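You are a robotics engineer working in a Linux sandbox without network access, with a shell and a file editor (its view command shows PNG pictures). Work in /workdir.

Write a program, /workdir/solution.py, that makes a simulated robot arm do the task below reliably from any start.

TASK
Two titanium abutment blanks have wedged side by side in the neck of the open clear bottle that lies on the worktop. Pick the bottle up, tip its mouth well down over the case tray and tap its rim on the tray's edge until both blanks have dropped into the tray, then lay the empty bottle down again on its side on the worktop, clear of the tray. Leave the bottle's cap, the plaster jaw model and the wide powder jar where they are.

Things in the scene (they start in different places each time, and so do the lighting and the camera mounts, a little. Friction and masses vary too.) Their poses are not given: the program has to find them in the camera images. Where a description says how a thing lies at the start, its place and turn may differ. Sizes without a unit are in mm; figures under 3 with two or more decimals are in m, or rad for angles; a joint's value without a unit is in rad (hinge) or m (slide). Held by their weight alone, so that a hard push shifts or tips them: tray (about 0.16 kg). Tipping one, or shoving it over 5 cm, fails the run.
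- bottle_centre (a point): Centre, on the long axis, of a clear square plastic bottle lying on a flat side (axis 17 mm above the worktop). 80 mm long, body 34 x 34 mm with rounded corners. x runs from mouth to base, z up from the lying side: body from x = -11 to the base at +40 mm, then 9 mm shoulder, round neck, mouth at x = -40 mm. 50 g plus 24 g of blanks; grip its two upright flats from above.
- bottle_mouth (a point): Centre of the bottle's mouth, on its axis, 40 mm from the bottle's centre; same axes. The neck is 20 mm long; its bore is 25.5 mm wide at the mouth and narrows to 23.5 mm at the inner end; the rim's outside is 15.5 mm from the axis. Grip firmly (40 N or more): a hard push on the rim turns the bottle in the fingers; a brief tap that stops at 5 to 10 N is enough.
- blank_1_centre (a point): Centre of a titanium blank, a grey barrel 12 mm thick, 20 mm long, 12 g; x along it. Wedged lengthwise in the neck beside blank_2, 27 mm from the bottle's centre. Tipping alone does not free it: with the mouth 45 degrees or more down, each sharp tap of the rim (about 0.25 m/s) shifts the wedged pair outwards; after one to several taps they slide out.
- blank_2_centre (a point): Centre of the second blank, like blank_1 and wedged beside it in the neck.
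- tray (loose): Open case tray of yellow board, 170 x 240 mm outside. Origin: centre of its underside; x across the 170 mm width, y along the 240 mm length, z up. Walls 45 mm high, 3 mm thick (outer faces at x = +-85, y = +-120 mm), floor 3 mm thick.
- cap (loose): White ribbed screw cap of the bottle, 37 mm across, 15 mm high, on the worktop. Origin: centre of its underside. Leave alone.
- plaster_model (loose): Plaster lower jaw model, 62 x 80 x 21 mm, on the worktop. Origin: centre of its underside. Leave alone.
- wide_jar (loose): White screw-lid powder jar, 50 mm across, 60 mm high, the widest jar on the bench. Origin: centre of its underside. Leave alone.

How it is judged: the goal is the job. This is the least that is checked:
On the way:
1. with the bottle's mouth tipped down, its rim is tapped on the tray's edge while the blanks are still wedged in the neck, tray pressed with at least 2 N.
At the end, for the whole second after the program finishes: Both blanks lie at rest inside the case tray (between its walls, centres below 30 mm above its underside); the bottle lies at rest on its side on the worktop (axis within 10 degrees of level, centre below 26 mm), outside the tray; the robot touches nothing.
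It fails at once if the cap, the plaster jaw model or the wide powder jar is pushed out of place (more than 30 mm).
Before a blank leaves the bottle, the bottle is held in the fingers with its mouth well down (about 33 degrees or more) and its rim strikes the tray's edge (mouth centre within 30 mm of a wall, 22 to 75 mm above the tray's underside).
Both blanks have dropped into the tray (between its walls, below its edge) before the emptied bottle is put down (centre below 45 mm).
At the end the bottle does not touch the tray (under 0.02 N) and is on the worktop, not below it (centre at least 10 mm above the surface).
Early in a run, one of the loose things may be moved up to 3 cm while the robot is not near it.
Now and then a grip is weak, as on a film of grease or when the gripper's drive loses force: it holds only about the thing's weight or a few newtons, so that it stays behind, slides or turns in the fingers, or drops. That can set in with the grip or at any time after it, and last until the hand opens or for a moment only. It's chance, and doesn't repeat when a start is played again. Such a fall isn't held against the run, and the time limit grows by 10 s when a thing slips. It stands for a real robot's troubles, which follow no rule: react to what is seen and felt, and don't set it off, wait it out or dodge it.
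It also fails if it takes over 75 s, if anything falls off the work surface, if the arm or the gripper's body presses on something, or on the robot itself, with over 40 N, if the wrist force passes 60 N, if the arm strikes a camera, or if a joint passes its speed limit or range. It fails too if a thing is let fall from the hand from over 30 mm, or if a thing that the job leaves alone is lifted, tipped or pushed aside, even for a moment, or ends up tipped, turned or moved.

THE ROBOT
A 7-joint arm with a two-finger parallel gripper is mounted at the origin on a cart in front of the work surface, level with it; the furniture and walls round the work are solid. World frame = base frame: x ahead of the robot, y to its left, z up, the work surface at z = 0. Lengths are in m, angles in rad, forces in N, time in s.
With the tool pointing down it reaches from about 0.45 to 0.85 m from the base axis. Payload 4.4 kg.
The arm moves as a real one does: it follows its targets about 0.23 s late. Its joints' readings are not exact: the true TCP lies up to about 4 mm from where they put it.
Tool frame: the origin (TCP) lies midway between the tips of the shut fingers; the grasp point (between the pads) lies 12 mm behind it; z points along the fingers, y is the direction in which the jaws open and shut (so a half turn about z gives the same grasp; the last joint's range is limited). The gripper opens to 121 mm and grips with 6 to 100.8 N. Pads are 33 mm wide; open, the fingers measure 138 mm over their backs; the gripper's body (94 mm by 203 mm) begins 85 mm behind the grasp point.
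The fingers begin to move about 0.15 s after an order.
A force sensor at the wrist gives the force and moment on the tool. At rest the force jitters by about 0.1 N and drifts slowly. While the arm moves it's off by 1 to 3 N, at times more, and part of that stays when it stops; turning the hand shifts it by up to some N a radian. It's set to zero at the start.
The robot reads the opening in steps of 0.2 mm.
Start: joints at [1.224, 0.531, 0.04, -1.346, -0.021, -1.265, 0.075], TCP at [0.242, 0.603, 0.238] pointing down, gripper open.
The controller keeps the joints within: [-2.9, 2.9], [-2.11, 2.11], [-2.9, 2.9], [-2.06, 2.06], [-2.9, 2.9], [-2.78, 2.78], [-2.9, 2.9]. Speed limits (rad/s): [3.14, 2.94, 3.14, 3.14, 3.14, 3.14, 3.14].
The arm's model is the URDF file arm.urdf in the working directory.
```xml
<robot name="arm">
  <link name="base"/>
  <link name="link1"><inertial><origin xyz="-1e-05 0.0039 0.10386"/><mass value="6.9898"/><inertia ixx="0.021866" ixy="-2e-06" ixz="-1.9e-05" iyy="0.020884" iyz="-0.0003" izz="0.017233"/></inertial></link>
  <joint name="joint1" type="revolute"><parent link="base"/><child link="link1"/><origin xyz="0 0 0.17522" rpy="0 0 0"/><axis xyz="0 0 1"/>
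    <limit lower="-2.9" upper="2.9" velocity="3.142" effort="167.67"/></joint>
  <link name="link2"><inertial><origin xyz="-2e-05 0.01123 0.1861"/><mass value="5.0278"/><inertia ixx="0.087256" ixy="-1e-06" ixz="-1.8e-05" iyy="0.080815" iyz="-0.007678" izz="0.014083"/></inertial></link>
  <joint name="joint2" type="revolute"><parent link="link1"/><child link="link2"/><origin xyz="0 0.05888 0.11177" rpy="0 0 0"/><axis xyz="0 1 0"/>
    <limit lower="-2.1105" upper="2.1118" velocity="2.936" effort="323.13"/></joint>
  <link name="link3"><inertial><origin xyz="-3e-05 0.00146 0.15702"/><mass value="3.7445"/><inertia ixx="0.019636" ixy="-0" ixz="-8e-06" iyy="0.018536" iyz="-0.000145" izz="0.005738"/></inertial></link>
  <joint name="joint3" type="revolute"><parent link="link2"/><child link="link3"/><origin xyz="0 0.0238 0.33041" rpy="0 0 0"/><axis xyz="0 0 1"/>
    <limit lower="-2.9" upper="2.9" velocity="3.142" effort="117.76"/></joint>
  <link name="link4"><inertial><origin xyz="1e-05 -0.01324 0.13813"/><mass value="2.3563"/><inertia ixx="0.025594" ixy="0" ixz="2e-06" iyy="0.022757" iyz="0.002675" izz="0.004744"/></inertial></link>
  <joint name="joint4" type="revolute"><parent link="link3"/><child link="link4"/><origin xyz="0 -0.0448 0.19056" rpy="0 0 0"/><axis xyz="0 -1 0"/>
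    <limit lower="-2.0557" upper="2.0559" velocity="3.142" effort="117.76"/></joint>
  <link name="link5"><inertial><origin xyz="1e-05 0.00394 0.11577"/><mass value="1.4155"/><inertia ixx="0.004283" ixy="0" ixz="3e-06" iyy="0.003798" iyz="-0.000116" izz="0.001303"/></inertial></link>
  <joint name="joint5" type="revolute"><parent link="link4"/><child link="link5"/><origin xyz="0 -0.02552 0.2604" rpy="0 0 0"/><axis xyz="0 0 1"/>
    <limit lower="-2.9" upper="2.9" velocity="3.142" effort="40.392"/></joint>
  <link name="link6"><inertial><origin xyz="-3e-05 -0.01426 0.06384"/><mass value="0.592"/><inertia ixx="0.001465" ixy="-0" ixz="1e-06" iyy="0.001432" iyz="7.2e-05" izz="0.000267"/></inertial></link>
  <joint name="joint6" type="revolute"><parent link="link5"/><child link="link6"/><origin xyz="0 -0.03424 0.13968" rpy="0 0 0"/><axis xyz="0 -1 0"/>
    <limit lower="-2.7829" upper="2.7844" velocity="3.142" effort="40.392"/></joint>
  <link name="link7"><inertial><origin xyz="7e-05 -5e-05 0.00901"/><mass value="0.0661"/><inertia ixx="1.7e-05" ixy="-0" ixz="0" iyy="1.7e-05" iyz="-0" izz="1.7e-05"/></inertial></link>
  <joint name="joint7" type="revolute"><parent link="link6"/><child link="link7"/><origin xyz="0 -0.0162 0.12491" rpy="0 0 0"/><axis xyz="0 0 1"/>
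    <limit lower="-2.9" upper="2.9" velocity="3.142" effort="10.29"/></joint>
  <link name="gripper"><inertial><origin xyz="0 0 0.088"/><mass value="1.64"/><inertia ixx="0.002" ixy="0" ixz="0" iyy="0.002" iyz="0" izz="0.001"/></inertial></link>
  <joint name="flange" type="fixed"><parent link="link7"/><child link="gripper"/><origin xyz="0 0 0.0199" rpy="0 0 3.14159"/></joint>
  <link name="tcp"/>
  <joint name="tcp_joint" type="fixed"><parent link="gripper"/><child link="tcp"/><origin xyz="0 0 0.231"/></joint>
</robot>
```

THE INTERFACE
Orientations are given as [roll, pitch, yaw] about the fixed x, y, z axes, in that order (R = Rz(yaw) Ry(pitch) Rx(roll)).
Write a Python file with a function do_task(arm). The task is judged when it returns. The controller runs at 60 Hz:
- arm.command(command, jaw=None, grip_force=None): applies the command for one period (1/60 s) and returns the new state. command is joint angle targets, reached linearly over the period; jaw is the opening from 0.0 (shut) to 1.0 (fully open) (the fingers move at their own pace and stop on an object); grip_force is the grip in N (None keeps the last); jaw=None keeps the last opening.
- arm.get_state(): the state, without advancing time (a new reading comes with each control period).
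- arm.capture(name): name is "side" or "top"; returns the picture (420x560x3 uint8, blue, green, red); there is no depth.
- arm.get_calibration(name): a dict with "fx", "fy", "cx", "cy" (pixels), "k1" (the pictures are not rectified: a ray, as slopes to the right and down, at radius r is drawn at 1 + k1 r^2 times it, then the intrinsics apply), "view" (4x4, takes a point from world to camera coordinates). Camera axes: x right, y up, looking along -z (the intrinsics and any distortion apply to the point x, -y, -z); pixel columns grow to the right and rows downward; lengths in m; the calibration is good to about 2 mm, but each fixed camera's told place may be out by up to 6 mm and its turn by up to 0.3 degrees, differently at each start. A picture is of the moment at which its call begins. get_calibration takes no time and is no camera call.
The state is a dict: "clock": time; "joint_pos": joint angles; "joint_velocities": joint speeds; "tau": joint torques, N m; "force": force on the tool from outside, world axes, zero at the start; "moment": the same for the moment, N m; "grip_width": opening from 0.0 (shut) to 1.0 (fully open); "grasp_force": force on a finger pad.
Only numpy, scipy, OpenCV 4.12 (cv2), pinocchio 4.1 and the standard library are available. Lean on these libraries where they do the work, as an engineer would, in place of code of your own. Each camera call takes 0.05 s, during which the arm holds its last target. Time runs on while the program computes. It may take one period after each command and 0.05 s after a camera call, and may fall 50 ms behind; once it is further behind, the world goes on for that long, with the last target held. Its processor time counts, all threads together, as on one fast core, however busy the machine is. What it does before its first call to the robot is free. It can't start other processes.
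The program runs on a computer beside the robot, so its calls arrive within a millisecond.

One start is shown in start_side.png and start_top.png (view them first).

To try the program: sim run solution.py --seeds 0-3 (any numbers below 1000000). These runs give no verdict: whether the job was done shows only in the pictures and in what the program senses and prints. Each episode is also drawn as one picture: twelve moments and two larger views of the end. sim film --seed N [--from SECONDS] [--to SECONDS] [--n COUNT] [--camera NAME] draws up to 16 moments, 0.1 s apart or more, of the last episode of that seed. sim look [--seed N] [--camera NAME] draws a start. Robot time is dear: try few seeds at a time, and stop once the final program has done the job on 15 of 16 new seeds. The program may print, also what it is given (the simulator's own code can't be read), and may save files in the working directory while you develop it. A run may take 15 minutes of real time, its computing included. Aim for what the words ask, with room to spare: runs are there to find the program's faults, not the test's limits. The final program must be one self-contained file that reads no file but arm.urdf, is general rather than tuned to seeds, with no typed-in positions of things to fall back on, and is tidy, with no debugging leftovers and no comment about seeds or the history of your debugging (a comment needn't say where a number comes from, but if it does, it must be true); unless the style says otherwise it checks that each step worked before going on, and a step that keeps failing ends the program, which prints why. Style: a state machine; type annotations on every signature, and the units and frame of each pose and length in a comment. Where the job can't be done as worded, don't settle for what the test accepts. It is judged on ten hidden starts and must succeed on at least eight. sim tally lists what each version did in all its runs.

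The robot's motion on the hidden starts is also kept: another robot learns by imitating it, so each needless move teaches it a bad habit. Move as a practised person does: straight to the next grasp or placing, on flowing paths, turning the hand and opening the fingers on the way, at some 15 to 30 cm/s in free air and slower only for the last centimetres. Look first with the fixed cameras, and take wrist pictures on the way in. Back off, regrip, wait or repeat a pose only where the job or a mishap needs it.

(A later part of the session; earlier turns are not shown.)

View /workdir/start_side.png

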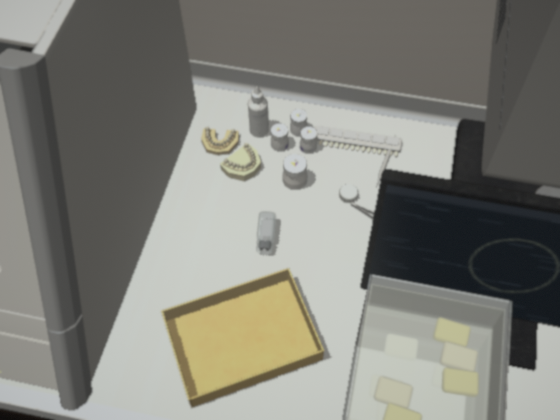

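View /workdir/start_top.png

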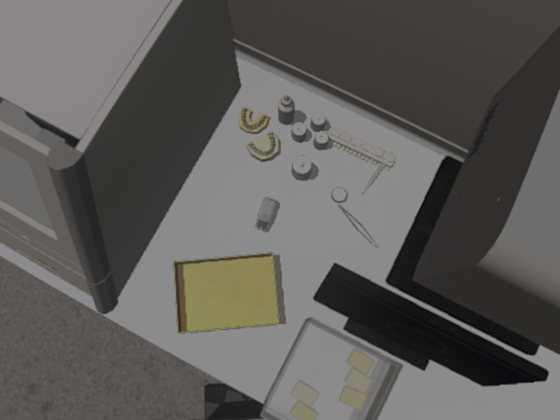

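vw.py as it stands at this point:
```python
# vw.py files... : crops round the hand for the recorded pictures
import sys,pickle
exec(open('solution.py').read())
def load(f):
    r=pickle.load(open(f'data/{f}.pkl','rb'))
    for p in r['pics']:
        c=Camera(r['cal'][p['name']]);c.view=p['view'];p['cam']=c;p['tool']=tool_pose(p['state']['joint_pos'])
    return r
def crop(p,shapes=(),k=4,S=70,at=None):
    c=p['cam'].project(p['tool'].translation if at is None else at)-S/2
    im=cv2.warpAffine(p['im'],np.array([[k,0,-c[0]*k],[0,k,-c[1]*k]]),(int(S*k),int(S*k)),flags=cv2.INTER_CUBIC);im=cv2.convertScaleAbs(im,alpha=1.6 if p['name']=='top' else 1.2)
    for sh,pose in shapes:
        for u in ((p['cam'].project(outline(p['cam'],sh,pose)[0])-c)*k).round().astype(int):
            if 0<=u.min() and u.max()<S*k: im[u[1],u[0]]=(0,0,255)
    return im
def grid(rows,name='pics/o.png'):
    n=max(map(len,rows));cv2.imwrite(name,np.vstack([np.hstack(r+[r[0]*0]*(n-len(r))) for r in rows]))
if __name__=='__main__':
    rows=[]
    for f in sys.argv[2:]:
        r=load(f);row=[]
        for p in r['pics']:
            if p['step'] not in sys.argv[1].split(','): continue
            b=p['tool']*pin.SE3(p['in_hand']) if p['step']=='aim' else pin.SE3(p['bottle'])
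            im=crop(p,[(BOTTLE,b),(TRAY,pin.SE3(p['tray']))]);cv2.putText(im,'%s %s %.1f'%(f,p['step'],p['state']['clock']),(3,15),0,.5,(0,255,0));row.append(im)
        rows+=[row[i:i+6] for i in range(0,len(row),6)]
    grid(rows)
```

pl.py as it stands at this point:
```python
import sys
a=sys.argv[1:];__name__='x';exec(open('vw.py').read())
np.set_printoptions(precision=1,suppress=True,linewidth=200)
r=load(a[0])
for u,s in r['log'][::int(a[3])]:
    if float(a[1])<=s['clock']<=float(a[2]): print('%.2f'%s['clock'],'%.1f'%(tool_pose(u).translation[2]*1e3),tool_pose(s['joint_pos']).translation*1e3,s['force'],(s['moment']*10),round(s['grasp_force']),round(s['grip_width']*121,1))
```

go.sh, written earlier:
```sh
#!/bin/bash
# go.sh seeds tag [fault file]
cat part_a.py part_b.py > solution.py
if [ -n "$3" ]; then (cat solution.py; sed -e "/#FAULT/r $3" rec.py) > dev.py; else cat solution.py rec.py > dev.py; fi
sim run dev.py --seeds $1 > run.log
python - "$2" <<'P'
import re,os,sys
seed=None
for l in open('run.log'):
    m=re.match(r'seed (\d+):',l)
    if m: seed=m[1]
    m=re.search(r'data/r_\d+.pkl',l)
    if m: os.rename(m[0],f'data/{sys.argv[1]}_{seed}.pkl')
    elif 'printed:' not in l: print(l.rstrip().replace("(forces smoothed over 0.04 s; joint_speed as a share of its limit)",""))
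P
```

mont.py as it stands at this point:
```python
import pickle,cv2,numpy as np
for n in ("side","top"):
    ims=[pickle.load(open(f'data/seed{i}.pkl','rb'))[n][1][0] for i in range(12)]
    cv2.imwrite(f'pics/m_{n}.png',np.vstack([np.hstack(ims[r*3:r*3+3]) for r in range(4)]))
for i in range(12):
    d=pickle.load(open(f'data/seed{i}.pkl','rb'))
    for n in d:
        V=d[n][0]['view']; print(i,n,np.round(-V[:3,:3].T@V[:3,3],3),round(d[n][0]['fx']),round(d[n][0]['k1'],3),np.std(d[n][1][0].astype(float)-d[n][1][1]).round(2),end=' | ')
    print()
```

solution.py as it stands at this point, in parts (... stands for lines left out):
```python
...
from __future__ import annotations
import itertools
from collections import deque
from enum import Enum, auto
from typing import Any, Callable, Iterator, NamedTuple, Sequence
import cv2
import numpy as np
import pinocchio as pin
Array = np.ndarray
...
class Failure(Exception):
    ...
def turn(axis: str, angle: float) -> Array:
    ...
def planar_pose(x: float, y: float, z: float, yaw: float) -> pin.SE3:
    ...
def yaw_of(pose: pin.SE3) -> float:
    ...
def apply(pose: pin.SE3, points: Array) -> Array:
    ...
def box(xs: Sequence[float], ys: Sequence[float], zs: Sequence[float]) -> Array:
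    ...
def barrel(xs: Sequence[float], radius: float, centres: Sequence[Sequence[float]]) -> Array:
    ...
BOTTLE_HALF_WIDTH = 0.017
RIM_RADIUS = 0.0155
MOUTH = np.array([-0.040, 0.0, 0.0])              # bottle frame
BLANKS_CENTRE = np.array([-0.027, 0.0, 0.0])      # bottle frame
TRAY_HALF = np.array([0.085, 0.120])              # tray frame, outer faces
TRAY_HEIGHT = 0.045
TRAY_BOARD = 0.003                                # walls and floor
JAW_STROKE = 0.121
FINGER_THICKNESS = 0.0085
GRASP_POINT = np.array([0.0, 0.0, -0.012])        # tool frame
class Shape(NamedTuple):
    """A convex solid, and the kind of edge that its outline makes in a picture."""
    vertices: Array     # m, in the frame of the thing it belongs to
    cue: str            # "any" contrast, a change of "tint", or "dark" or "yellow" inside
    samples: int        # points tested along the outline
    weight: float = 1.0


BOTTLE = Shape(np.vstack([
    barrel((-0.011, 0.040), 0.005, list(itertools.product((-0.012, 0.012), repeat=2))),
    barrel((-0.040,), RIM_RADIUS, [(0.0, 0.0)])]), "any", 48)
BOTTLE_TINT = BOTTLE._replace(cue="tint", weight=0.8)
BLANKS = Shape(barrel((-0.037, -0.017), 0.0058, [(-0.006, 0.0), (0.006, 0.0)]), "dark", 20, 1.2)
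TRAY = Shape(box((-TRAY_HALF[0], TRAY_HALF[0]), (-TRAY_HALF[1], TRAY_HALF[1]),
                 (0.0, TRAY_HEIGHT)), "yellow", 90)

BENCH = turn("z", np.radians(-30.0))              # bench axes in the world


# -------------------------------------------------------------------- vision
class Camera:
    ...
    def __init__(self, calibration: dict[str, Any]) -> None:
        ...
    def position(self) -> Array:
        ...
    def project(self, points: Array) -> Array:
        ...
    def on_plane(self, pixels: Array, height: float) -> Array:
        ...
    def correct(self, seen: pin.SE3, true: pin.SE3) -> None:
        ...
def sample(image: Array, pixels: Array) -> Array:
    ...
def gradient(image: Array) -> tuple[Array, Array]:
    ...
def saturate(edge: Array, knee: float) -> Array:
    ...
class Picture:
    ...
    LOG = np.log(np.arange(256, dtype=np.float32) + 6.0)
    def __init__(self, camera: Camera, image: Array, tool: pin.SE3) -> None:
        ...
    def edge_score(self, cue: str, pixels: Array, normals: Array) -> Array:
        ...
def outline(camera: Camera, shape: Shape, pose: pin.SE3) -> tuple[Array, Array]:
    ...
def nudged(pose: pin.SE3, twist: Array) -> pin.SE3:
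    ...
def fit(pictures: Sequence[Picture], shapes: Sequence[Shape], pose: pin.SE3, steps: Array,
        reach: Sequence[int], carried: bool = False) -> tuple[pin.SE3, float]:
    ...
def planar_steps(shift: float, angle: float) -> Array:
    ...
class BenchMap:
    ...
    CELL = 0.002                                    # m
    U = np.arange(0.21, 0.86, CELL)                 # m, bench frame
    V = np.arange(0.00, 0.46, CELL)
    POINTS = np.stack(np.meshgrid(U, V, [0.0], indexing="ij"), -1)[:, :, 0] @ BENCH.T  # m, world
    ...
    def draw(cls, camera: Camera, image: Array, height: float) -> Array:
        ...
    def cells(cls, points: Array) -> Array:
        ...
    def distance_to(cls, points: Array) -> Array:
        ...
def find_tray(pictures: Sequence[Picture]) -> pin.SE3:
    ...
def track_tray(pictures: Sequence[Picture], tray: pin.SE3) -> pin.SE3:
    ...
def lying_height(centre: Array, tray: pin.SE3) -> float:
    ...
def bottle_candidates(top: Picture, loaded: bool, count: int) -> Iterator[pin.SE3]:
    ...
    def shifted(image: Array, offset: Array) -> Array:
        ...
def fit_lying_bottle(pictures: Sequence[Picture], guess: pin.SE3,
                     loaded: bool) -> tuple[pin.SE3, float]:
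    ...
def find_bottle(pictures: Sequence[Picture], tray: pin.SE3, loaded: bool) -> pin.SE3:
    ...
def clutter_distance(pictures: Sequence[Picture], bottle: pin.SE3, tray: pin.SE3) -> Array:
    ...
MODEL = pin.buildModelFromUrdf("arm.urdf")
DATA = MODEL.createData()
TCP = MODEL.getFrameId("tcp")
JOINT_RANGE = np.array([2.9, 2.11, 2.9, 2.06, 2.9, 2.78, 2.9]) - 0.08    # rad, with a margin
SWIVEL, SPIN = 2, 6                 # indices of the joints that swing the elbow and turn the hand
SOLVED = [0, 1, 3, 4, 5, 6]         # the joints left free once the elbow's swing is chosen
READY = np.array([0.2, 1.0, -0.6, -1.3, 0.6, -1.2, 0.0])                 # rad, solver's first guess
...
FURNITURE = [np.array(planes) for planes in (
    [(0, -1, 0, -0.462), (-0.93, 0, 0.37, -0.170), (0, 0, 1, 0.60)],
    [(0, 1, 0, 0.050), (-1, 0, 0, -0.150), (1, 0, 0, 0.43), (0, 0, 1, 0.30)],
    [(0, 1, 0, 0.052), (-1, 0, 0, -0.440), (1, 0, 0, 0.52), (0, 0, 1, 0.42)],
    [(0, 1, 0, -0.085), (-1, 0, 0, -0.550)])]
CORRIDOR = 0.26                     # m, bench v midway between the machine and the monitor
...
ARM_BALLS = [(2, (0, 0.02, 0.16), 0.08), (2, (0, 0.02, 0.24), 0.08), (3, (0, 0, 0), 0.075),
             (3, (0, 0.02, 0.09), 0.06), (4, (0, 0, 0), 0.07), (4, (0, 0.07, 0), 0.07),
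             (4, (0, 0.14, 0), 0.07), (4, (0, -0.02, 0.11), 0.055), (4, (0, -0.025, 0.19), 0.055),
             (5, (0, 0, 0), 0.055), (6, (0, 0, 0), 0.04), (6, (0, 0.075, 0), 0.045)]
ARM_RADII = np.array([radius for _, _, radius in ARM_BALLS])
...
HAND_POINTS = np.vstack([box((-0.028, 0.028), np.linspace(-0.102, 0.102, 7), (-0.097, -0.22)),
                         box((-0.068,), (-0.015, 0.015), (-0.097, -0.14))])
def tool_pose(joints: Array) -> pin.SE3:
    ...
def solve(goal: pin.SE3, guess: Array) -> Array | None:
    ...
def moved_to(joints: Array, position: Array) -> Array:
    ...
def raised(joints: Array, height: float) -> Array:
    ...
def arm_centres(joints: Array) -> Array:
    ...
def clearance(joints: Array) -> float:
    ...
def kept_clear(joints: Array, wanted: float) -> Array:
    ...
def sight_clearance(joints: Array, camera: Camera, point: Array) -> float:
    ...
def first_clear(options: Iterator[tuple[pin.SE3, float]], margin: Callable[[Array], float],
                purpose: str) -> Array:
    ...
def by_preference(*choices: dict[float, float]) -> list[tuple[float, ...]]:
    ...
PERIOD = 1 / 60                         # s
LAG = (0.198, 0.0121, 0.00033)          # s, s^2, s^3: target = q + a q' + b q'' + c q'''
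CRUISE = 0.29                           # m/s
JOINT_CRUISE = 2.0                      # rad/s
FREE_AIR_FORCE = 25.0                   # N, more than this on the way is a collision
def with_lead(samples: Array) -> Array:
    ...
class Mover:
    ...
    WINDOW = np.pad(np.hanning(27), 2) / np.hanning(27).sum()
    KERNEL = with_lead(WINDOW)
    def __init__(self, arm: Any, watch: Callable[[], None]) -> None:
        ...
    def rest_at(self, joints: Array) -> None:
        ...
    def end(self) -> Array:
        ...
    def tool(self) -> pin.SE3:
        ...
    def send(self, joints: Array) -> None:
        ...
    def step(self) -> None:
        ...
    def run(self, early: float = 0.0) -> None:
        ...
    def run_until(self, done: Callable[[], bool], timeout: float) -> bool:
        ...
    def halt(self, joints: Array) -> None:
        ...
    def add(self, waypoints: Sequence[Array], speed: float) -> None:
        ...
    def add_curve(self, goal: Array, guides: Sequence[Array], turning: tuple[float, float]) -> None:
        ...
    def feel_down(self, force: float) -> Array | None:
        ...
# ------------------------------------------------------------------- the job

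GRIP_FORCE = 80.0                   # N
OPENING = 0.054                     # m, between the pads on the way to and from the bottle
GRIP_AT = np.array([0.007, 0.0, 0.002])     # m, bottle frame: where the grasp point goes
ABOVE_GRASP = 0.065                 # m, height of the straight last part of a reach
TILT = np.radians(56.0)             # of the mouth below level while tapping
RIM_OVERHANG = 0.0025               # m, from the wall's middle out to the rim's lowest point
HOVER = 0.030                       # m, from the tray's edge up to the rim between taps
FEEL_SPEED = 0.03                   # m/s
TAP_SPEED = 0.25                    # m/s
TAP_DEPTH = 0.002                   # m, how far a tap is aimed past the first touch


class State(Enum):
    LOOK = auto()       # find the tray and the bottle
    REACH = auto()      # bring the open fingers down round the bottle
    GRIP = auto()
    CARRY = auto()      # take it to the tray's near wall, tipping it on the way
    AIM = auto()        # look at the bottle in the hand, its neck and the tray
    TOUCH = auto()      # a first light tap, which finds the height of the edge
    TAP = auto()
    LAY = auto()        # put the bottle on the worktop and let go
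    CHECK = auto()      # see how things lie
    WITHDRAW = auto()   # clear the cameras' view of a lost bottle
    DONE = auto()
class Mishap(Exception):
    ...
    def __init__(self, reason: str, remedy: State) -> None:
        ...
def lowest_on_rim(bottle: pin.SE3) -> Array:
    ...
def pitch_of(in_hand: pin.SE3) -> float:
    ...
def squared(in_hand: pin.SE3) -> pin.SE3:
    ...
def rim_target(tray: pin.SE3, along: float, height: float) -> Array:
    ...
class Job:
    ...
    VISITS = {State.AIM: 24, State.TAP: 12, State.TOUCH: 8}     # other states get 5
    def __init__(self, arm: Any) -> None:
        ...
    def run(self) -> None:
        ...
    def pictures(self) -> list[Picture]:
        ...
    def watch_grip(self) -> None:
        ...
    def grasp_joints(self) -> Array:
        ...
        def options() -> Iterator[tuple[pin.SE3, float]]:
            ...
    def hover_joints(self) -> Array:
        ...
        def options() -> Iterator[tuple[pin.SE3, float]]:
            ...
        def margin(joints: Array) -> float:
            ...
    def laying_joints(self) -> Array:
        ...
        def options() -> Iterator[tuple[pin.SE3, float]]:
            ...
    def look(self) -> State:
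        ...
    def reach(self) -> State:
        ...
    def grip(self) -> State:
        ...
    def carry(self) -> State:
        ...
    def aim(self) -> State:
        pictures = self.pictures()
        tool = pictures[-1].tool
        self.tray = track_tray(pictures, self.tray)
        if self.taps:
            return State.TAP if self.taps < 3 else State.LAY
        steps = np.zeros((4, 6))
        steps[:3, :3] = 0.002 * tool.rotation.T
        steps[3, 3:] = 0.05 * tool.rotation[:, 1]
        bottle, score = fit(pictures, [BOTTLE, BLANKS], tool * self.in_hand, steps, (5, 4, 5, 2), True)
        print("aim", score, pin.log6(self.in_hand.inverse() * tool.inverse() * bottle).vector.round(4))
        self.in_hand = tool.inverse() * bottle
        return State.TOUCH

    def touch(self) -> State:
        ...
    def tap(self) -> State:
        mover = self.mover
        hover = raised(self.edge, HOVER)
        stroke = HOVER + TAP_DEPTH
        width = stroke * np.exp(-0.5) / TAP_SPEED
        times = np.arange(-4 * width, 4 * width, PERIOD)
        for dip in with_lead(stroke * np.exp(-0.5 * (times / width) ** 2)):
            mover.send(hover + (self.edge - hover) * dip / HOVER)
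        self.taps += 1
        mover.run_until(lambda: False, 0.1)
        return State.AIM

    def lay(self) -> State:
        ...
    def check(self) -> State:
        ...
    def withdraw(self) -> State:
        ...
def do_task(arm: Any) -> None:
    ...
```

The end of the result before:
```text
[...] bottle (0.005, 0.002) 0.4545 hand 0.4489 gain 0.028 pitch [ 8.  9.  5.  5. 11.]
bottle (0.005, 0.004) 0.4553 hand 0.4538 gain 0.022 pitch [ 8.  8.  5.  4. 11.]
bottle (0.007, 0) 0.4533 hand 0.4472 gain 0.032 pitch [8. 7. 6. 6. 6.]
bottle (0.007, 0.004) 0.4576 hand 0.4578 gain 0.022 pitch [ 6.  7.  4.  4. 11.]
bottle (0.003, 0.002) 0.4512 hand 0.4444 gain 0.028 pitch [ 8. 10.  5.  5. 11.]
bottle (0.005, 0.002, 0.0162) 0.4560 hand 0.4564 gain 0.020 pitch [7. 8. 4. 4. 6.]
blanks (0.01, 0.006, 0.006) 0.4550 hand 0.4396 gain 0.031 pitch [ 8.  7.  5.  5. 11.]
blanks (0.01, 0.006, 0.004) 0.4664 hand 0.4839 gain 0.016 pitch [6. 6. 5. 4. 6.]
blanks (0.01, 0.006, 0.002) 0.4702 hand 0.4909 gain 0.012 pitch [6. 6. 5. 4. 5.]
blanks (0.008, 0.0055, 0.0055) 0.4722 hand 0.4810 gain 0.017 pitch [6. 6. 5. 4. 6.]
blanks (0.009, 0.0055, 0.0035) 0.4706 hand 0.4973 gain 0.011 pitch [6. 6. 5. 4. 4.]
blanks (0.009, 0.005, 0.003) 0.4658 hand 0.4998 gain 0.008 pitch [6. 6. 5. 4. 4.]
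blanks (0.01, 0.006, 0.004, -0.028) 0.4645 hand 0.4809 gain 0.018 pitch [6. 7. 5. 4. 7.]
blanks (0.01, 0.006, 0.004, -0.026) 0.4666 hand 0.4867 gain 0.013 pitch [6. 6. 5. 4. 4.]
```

```bash
cd /workdir; python - <<'E'
s=open('part_a.py').read()
i=s.index('BOTTLE = Shape(');j=s.index('TRAY = Shape(')
s=s[:i]+'''BODY_CORNERS = list(itertools.product((-0.010, 0.010), repeat=2))     # centres of the rounding
BLANK_AXES = [(-0.006, 0.0), (0.006, 0.0)]
BOTTLE = Shape(np.vstack([barrel((-0.011, 0.036), 0.007, BODY_CORNERS),
                          barrel((0.040,), 0.003, BODY_CORNERS),
                          barrel((MOUTH[0],), RIM_RADIUS, [(0.0, 0.0)])]), "any", 48)
BOTTLE_TINT = BOTTLE._replace(cue="tint", weight=0.8)
BLANKS = Shape(np.vstack([barrel((-0.0315, -0.0225), 0.0055, BLANK_AXES),
                          barrel((-0.036, -0.018), 0.003, BLANK_AXES)]), "dark", 20, 1.2)
'''+s[j:]
open('part_a.py','w').write(s)
s=open('part_b.py').read()
s=s.replace("RIM_OVERHANG = 0.0025","RIM_OVERHANG = 0.0045").replace("steps, (5, 4, 5, 2), True)","steps[:3], (7, 5, 6), True)")
open('part_b.py','w').write(s)
E
cat part_a.py part_b.py > solution.py; cat > gap.py <<'E'
__name__='x';exec(open('vw.py').read())
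R=[]
for i in range(70):
    d=pickle.load(open(f'data/seed{i}.pkl','rb'));P=[Picture(Camera(d[n][0]),d[n][1][0],pin.SE3.Identity()) for n in('side','top')];t=find_tray(P);b=find_bottle(P,t,True);c=clutter_distance(P,b,t)
    g=sample(c,BenchMap.cells(apply(b,box((-.01,.007,.024),(-.0355,.0355),(0,))))[None]).min()
    X,Y=np.meshgrid(np.arange(-.09,.09,.0008),np.arange(-.06,.06,.0008));im=sample(d['top'][1][0],P[1].camera.project(apply(b,np.dstack([Y,X,0*X]))));im=cv2.convertScaleAbs(im,alpha=1.4)
    for s in(-1,1):cv2.rectangle(im,(int((.09+s*.027)/.0008),int(.05/.0008)),(int((.09+s*.0355)/.0008),int(.084/.0008)),(0,0,255))
    cv2.putText(im,'%d %d'%(i,g*1e3),(3,15),0,.5,(0,155,0));R.append((g,im))
R.sort(key=lambda r:r[0]);grid([[r[1] for r in R[k:k+6]] for k in range(0,24,6)])
E
python gap.py
```

View /workdir/pics/o.png

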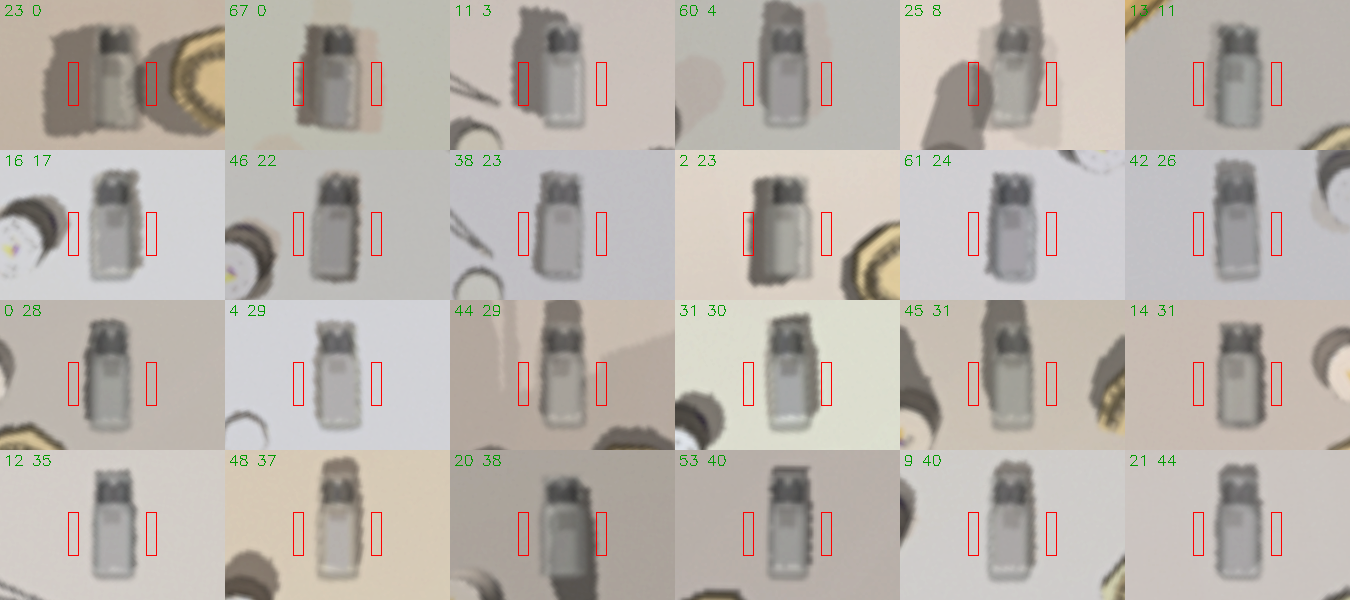

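```bash
cd /workdir; sed -i 's/self.taps < 3 else/self.taps < 5 else/; s/stroke = HOVER + TAP_DEPTH/stroke = HOVER + TAP_DEPTH + 0.001 * self.taps/' part_b.py; ./go.sh 1-4 b; python vw.py aim b_1 b_2 b_3 b_4
cat > taps.py <<'E'
import sys
A=sys.argv[1:];__name__='x';exec(open('vw.py').read())
np.set_printoptions(precision=1,suppress=True,linewidth=200)
for f in A:
    r=load(f);ev=r['ev']
    for k,e in enumerate(ev[:-1]):
        if e[1]=='touch':
            L=r['log'][e[2]:ev[k+1][2]];F=np.array([s['force'] for _,s in L]);F-=np.median(F,0);i=F[:,2].argmax();z=np.array([tool_pose(s['joint_pos']).translation for _,s in L]);z0=z[np.argmax(F[:,2]>2.5)];print(f,'touch',F[i],z0*1e3)
        if e[1]=='tap':
            L=r['log'][e[2]:ev[k+1][2]];F=np.array([s['force'] for _,s in L]);F-=F[-3:].mean(0);z=np.array([tool_pose(s['joint_pos']).translation for _,s in L])-z0;i=z[:,2].argmin()
            print('  tap',z[i]*1e3,'z',z[i-4:i+3,2]*1e3,'Fz',F[i-4:i+3,2],'Fx',F[i-3:i+2,0])
E
python taps.py b_1 b_2 b_3 b_4
```

View /workdir/pics/o.png

```text
seed 1: ran (16.02 s, 0.19 s of it while the program computed)
  peaks : {'wrist_N': 30.7, 'joint_speed': 0.64}
    aim 0.486987598917701 [ 0.0082 -0.0015 -0.0059  0.     -0.      0.    ]
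    touch [-4.23699802e-05  1.21658625e-04 -2.71510076e-03]
    stopped: the hand ran into something
    look@0.0 reach@0.1 grip@4.3 carry@4.6 aim@6.7 touch@6.8 tap@8.1 aim@8.9 tap@9.0 aim@9.8 tap@9.8 aim@10.7 tap@10.7 aim@11.6 tap@11.7 aim@12.5 lay@12.6
    stalls [(0.1, 0.26)]
seed 2: ran (15.65 s, 0.17 s of it while the program computed)
  peaks : {'wrist_N': 36.51, 'joint_speed': 0.63}
    aim 0.5409538474949923 [-0.0004 -0.006  -0.001  -0.      0.     -0.    ]
    touch [ 0.00019347  0.00011269 -0.00202032]
    stopped: the hand ran into something
    look@0.0 reach@0.1 grip@4.4 carry@4.8 aim@6.7 touch@6.8 tap@7.9 aim@8.7 tap@8.8 aim@9.6 tap@9.6 aim@10.4 tap@10.5 aim@11.4 tap@11.4 aim@12.3 lay@12.4
    stalls [(0.1, 0.23)]
seed 3: ran (15.75 s, 0.23 s of it while the program computed)
  peaks : {'wrist_N': 30.19, 'joint_speed': 0.64}
    aim 0.5256855420090935 [-0.0025  0.0037 -0.0028 -0.      0.      0.    ]
    touch [-8.60235335e-05  8.16519610e-05 -4.91203184e-03]
    lay -0.0027484011636282335
    stopped: the hand ran into something
    look@0.0 reach@0.1 grip@4.4 carry@4.7 aim@6.6 touch@6.7 tap@7.9 aim@8.7 tap@8.7 aim@9.5 tap@9.6 aim@10.4 tap@10.5 aim@11.3 tap@11.4 aim@12.3 lay@12.4
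    stalls [(0.1, 0.3)]
seed 4: ran (16.26 s, 0.21 s of it while the program computed)
  peaks : {'wrist_N': 30.15, 'joint_speed': 0.64}
    aim 0.4783280193805694 [ 0.0125  0.0032 -0.0052 -0.     -0.     -0.    ]
    touch [-5.26608697e-05  1.77090373e-04 -1.20095770e-03]
    stopped: the hand ran into something
    look@0.0 reach@0.1 grip@4.6 carry@4.9 aim@7.0 touch@7.1 tap@8.4 aim@9.1 tap@9.2 aim@10.0 tap@10.1 aim@10.9 tap@11.0 aim@11.8 tap@11.9 aim@12.7 lay@12.8
    stalls [(0.1, 0.28)]
seed 1 drawn, picture: /workdir/pics/film_81_1.png
seed 2 drawn, picture: /workdir/pics/film_81_2.png
seed 3 drawn, picture: /workdir/pics/film_81_3.png
seed 4 drawn, picture: /workdir/pics/film_81_4.png
4 run
b_1 touch [-2.   0.1  7.8] [350.    4.   84.5]
  tap [-1.  -0.1 -1.6] z [ 7.6  3.9  0.8 -1.  -1.6 -1.2  0.4] Fz [-0.3 -3.7 -6.2  1.5 -6.8 -7.8 -8.3] Fx [ 0.7  1.2 -2.8  0.9 -1.5]
  tap [-1.6  0.3 -2.1] z [ 5.8  2.3 -0.5 -1.8 -2.1 -1.2  0.9] Fz [-2.5 -4.4 -6.9 -1.5 -8.4 -8.5 -8.5] Fx [ 0.4  0.1 -3.4  0.  -1.9]
  tap [-1.6  0.3 -2.7] z [ 6.8  3.  -0.1 -2.  -2.7 -2.5 -1.3] Fz [ 0.6 -1.6 -4.3  4.5 -1.2 -6.6 -7. ] Fx [ 1.1  1.1 -2.8  0.1 -1.4]
  tap [-2.   0.3 -3.2] z [ 4.   0.5 -2.1 -3.  -3.2 -2.8 -1.3] Fz [-1.4 -4.5 -4.9  4.5 -6.  -7.  -6.7] Fx [ 0.8  1.5 -3.9 -1.2 -1.5]
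  tap [-2.4  0.2 -3.9] z [ 1.3 -1.9 -3.2 -3.7 -3.9 -3.2 -1.5] Fz [-3.5 -6.5 11.6 -3.6 -6.9 -7.6 -8.2] Fx [ 1.9 -3.5 -0.1 -2.2  0.5]
b_2 touch [-2.6  1.1  5.4] [367.6  64.7  85.1]
  tap [-0.1 -0.3 -1.3] z [ 8.   4.3  1.2 -0.6 -1.3 -0.9  0.7] Fz [-0.6 -2.7 -5.5  1.6 -7.1 -8.4 -7.6] Fx [ 0.9  1.1 -2.5 -0.2 -1.7]
  tap [-0.8  0.2 -2.1] z [ 6.   2.5 -0.3 -1.7 -2.1 -1.1  1. ] Fz [-1.9 -3.9 -7.4 -4.1 -8.4 -8.7 -8.5] Fx [ 1.1  0.9 -0.4  0.1  0.5]
  tap [-0.6  0.2 -2.8] z [ 7.   3.3  0.1 -1.9 -2.8 -2.6 -1.3] Fz [-0.3 -1.9 -4.   1.1 -4.  -6.9 -7.2] Fx [-0.1  0.  -1.9 -1.  -1.5]
  tap [-1.   0.1 -3.9] z [ 4.2  0.7 -2.  -3.4 -3.9 -3.3 -1.6] Fz [-0.4 -2.9 -5.7 -2.6 -7.  -7.4 -7. ] Fx [ 0.7  2.  -3.9 -0.2  0.2]
  tap [-1.3  0.  -4.7] z [ 1.5 -1.6 -3.8 -4.7 -4.7 -3.6 -1.5] Fz [-2.7 -4.2 -0.6 -0.9 -6.3 -6.6 -5.5] Fx [ 1.1 -0.3 -2.7 -1.3  0.5]
b_3 touch [-2.5  0.3  7.9] [369.3 -16.9  86.2]
  tap [-0.8 -0.2 -1.2] z [ 7.4  3.7  0.6 -0.7 -1.2 -0.9  0.6] Fz [-0.7 -3.3 -5.1  6.1 -5.2 -7.2 -5.7] Fx [-0.5 -0.1 -8.3  0.5 -1.8]
  tap [-1.4  0.  -1.8] z [ 5.6  2.1 -0.6 -1.6 -1.8 -1.   1. ] Fz [-2.5 -4.7 -6.6 -2.4 -7.2 -7.6 -6.9] Fx [ 2.2  4.3 -4.  -0.4  0. ]
  tap [-1.3  0.1 -2.4] z [ 6.6  2.8 -0.3 -1.9 -2.4 -2.2 -1.1] Fz [-1.9 -4.5 -6.1  3.9 -2.6 -6.9 -6.7] Fx [ 1.   0.8 -5.5 -1.6 -0.8]
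  tap [-1.9  0.2 -3.1] z [ 3.8  0.3 -1.9 -2.7 -3.1 -2.7 -1.3] Fz [-2.8 -4.2 12.3  4.  -5.4 -7.2 -7.2] Fx [ 0.3 -4.5 -2.4 -2.1 -0.4]
  tap [-2.1  0.1 -4. ] z [ 1.1 -1.8 -3.  -3.7 -4.  -3.3 -1.5] Fz [-4.8 -0.8  6.7 -4.4 -6.3 -6.2 -7.1] Fx [ 3.2 -6.2 -0.9 -1.2 -0.1]
b_4 touch [-1.9  0.3  6.2] [395.7  45.   78.9]
  tap [-0.5 -0.2 -1.8] z [ 7.8  4.   0.9 -1.1 -1.8 -1.5 -0. ] Fz [-1.5 -2.9 -5.8  2.  -6.3 -8.2 -8.4] Fx [ 1.5  1.3 -1.9  0.3 -1.7]
  tap [-1.3  0.3 -2.4] z [ 5.8  2.2 -0.6 -2.1 -2.4 -1.6  0.4] Fz [-1.7 -2.9 -5.8 -1.1 -7.8 -8.5 -7.3] Fx [ 0.9  0.8 -0.3 -0.6 -1.1]
  tap [-1.3  0.3 -2.9] z [ 6.9  3.1 -0.2 -2.2 -2.9 -2.8 -1.7] Fz [-2.1 -3.7 -5.5  1.9 -4.1 -7.3 -8.4] Fx [ 0.4  0.6 -0.3 -2.6 -2.4]
  tap [-1.7  0.4 -3.9] z [ 4.1  0.5 -2.2 -3.4 -3.9 -3.6 -2.1] Fz [-3.2 -4.6 -4.8 -0.9 -6.9 -8.1 -7.1] Fx [-1.   2.2 -7.3 -2.2  0.1]
  tap [-1.7  0.2 -5.2] z [ 1.3 -1.9 -3.9 -5.  -5.2 -4.3 -2.3] Fz [-3.  -4.9  3.5 -4.6 -6.6 -6.5 -6.6] Fx [ 1.  -4.6 -0.6 -1.5  0.3]
```

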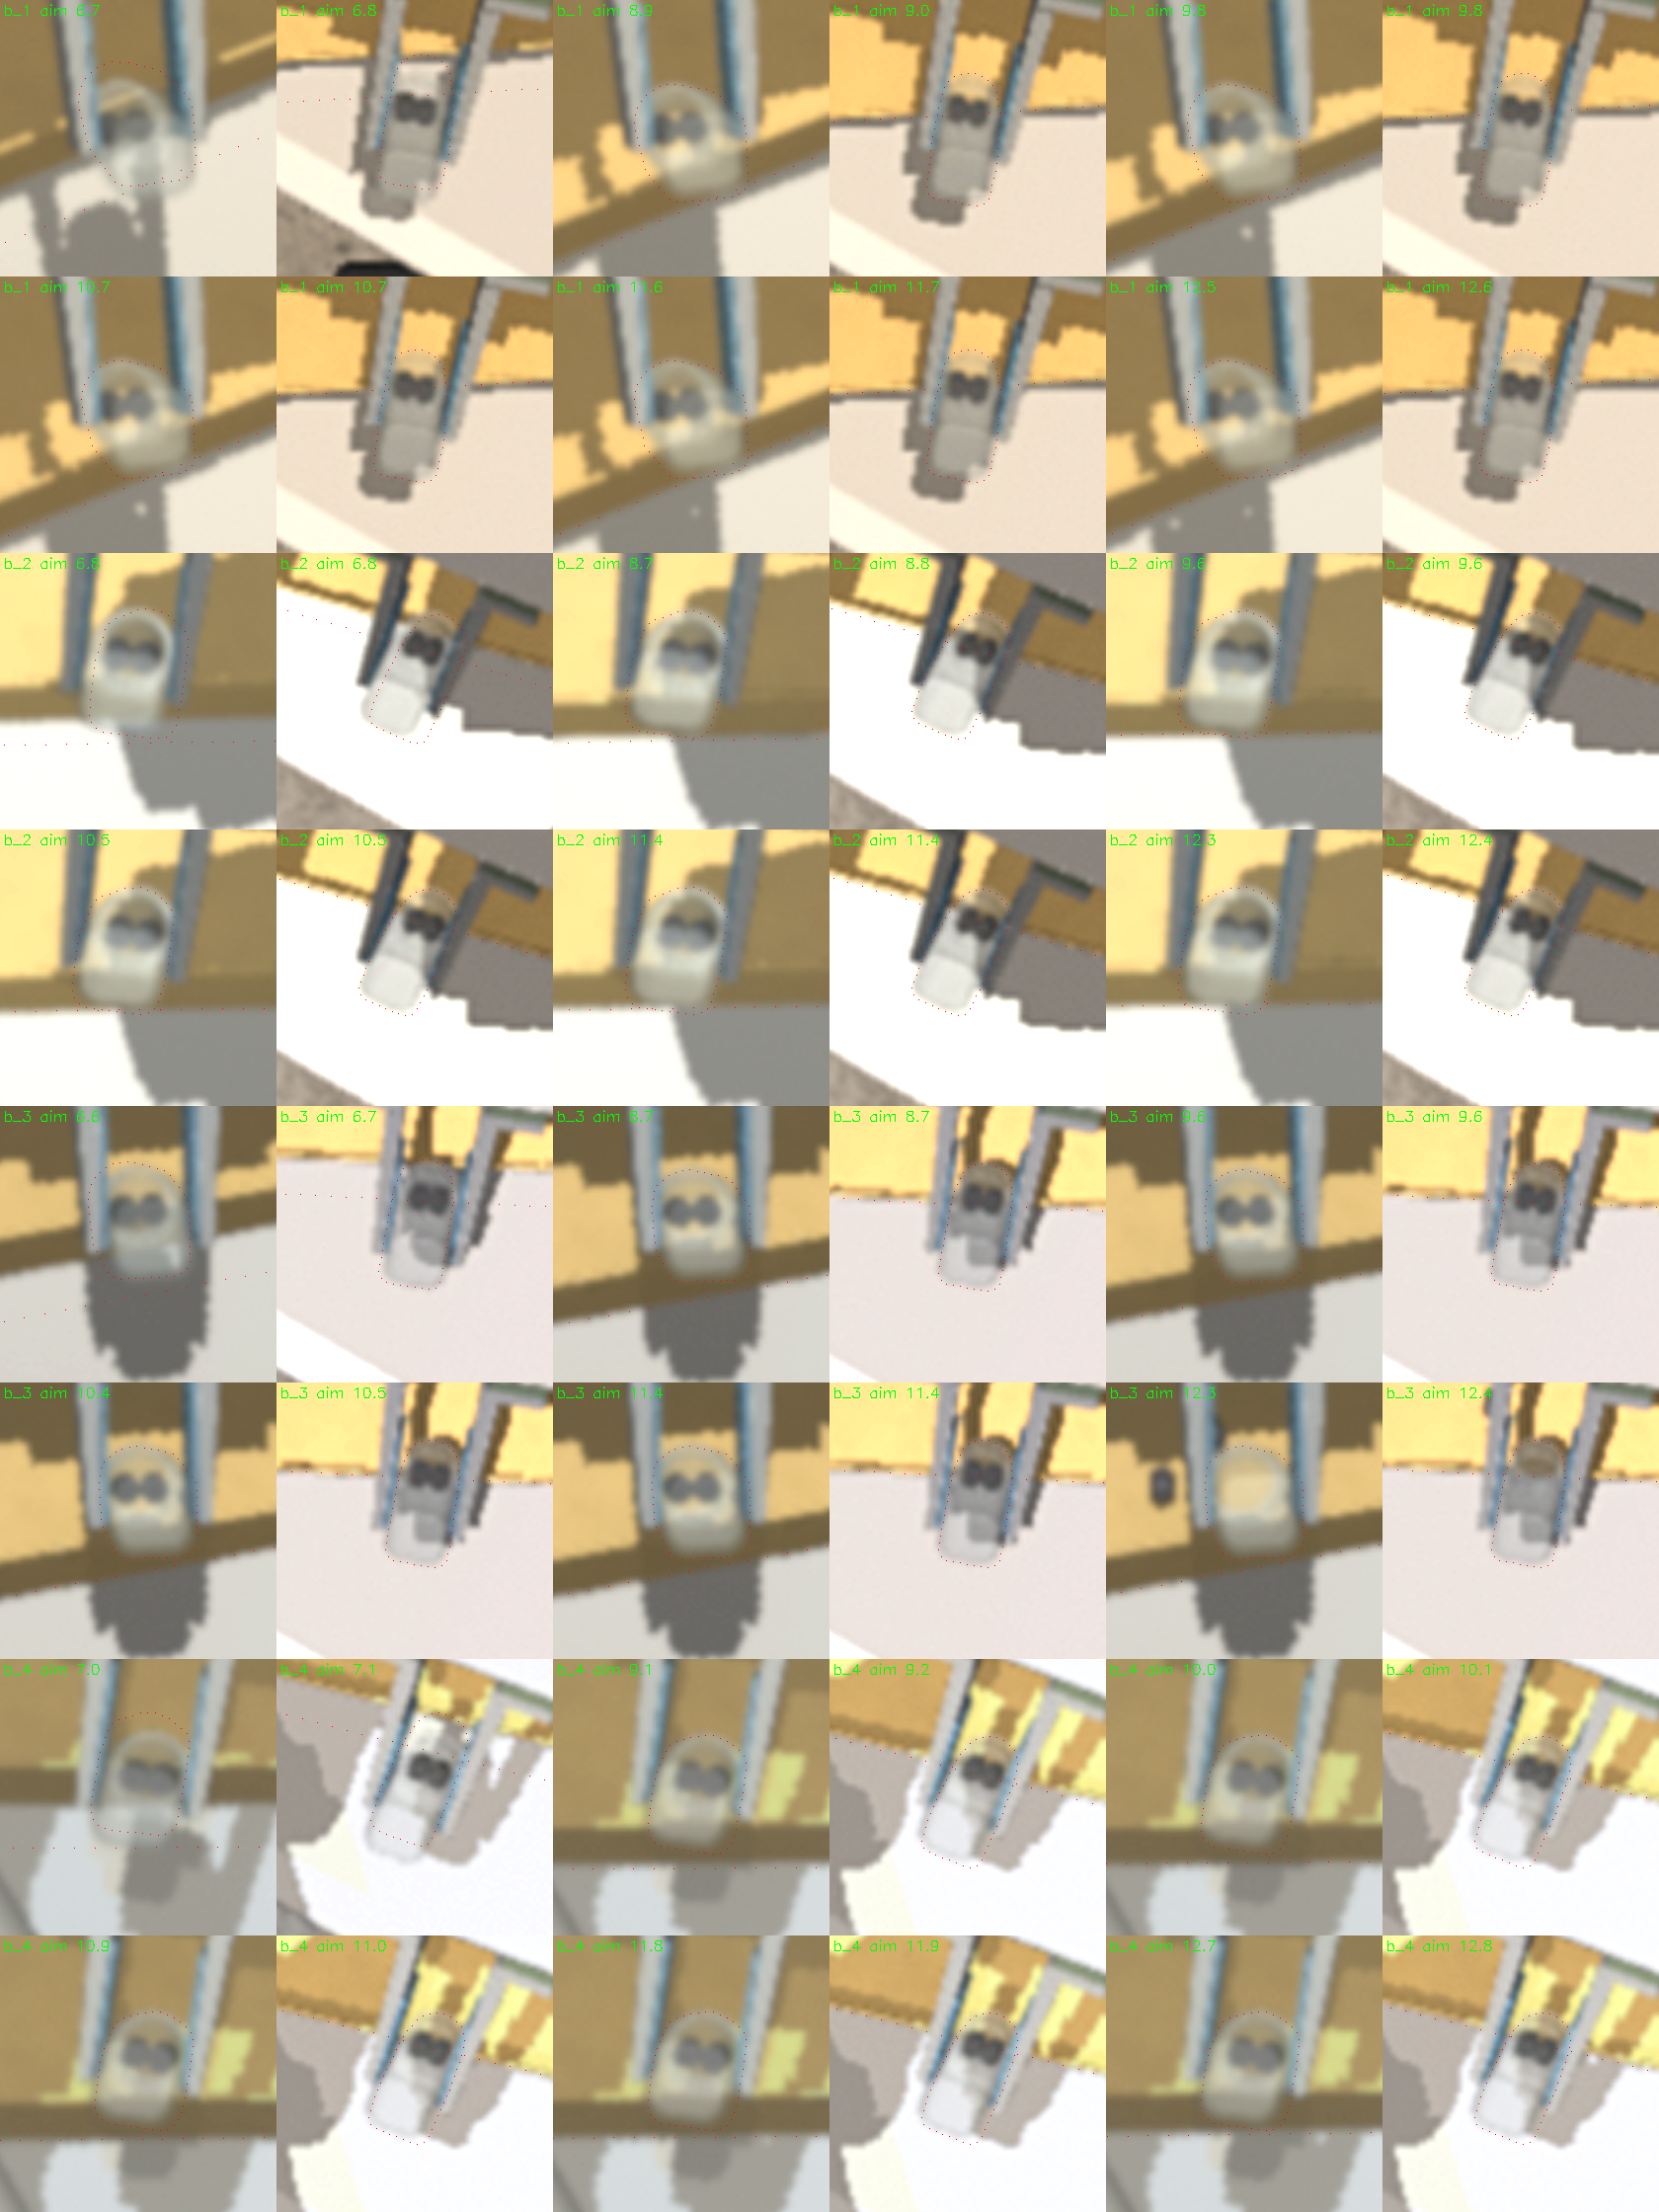

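```bash
cd /workdir; python pl.py b_1 14.0 16 3;  python pl.py b_3 14.2 16 2
```

View /workdir/pics/film_81_1.png

```text
14.01 21.7 [613.3 -54.7  60.3] [ 0.3  1.6 -0.7] [ 1.  -2.6 -0.3] 80 33.6
14.06 18.8 [614.2 -54.9  50.9] [ 0.2  1.5 -1. ] [ 0.7 -2.6 -0.3] 80 33.6
14.11 16.9 [614.4 -55.5  42.2] [ 0.3  1.5 -1.4] [ 0.5 -2.5 -0.2] 80 33.6
14.16 17.0 [614.2 -55.9  34.7] [ 0.3  2.1 -0.8] [ 0.2 -2.3 -0.2] 80 33.6
14.21 17.3 [614.  -56.1  28.9] [-0.3  1.5 -1.1] [ 0.3 -2.4 -0.3] 80 33.6
14.26 16.5 [614.  -56.2  24.7] [-0.5  1.2 -1. ] [ 0.5 -2.2 -0.2] 80 33.6
14.31 14.9 [614.2 -56.3  22.1] [-0.3  1.6 -1.4] [ 0.4 -2.2 -0.4] 80 33.6
14.36 13.2 [614.5 -56.2  20.4] [-0.6  1.7 -0.8] [ 0.5 -2.3 -0.2] 80 33.6
14.41 12.0 [614.8 -56.1  19. ] [-0.3  2.1 -0.7] [ 0.5 -2.3 -0.2] 80 33.6
14.46 10.5 [615.1 -56.   17.7] [-0.3  2.5 -1. ] [ 0.5 -2.2 -0.4] 80 33.6
14.51 9.0 [615.2 -56.   16.3] [-0.3  2.3 -1.1] [ 0.5 -2.2 -0.3] 80 33.6
14.56 7.5 [615.2 -56.   14.8] [-0.3  2.3 -1. ] [ 0.4 -2.1 -0.3] 80 33.6
14.61 6.1 [615.1 -55.9  13.3] [ 0.1  2.1 -0.7] [ 0.3 -2.2 -0.3] 80 33.6
14.66 4.8 [615. -56.  12.] [-2.6  5.3 27.2] [ 7.6 11.4 -1.4] 80 33.6
14.71 12.6 [615.  -56.   11.9] [-4.1  8.6 33.7] [15.6 16.8 -2.4] 80 33.6
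14.22 2.2 [631.3 -68.5   9.6] [-0.5 -0.2 -0.4] [-0.4  0.3 -0.1] 80 33.6
14.25 1.2 [631.3 -68.5   8.6] [-0.7 -0.2 -0.7] [-0.4  0.4  0.1] 80 33.6
14.28 0.2 [631.3 -68.5   7.6] [-0.3 -0.1 -0.5] [-0.3  0.3 -0. ] 80 33.6
14.32 10.4 [631.2 -68.4   7. ] [-5.6  3.6 34. ] [ 8.7  9.9 -0.4] 80 33.6
14.35 10.4 [631.2 -68.5   7. ] [-6.7  6.  36. ] [16.  16.2 -0.6] 80 33.6
14.38 7.1 [631.2 -68.5   7. ] [-6.2  4.7 26.6] [12.1 14.5 -0.3] 80 33.6
14.42 7.0 [631.2 -68.5   7.1] [-5.1  2.3 13.5] [ 6.1 11.6 -0.1] 80 33.6
14.45 7.0 [631.2 -68.5   7.1] [-2.6  1.7  6.9] [ 4.5  5.2 -0. ] 80 33.6
```

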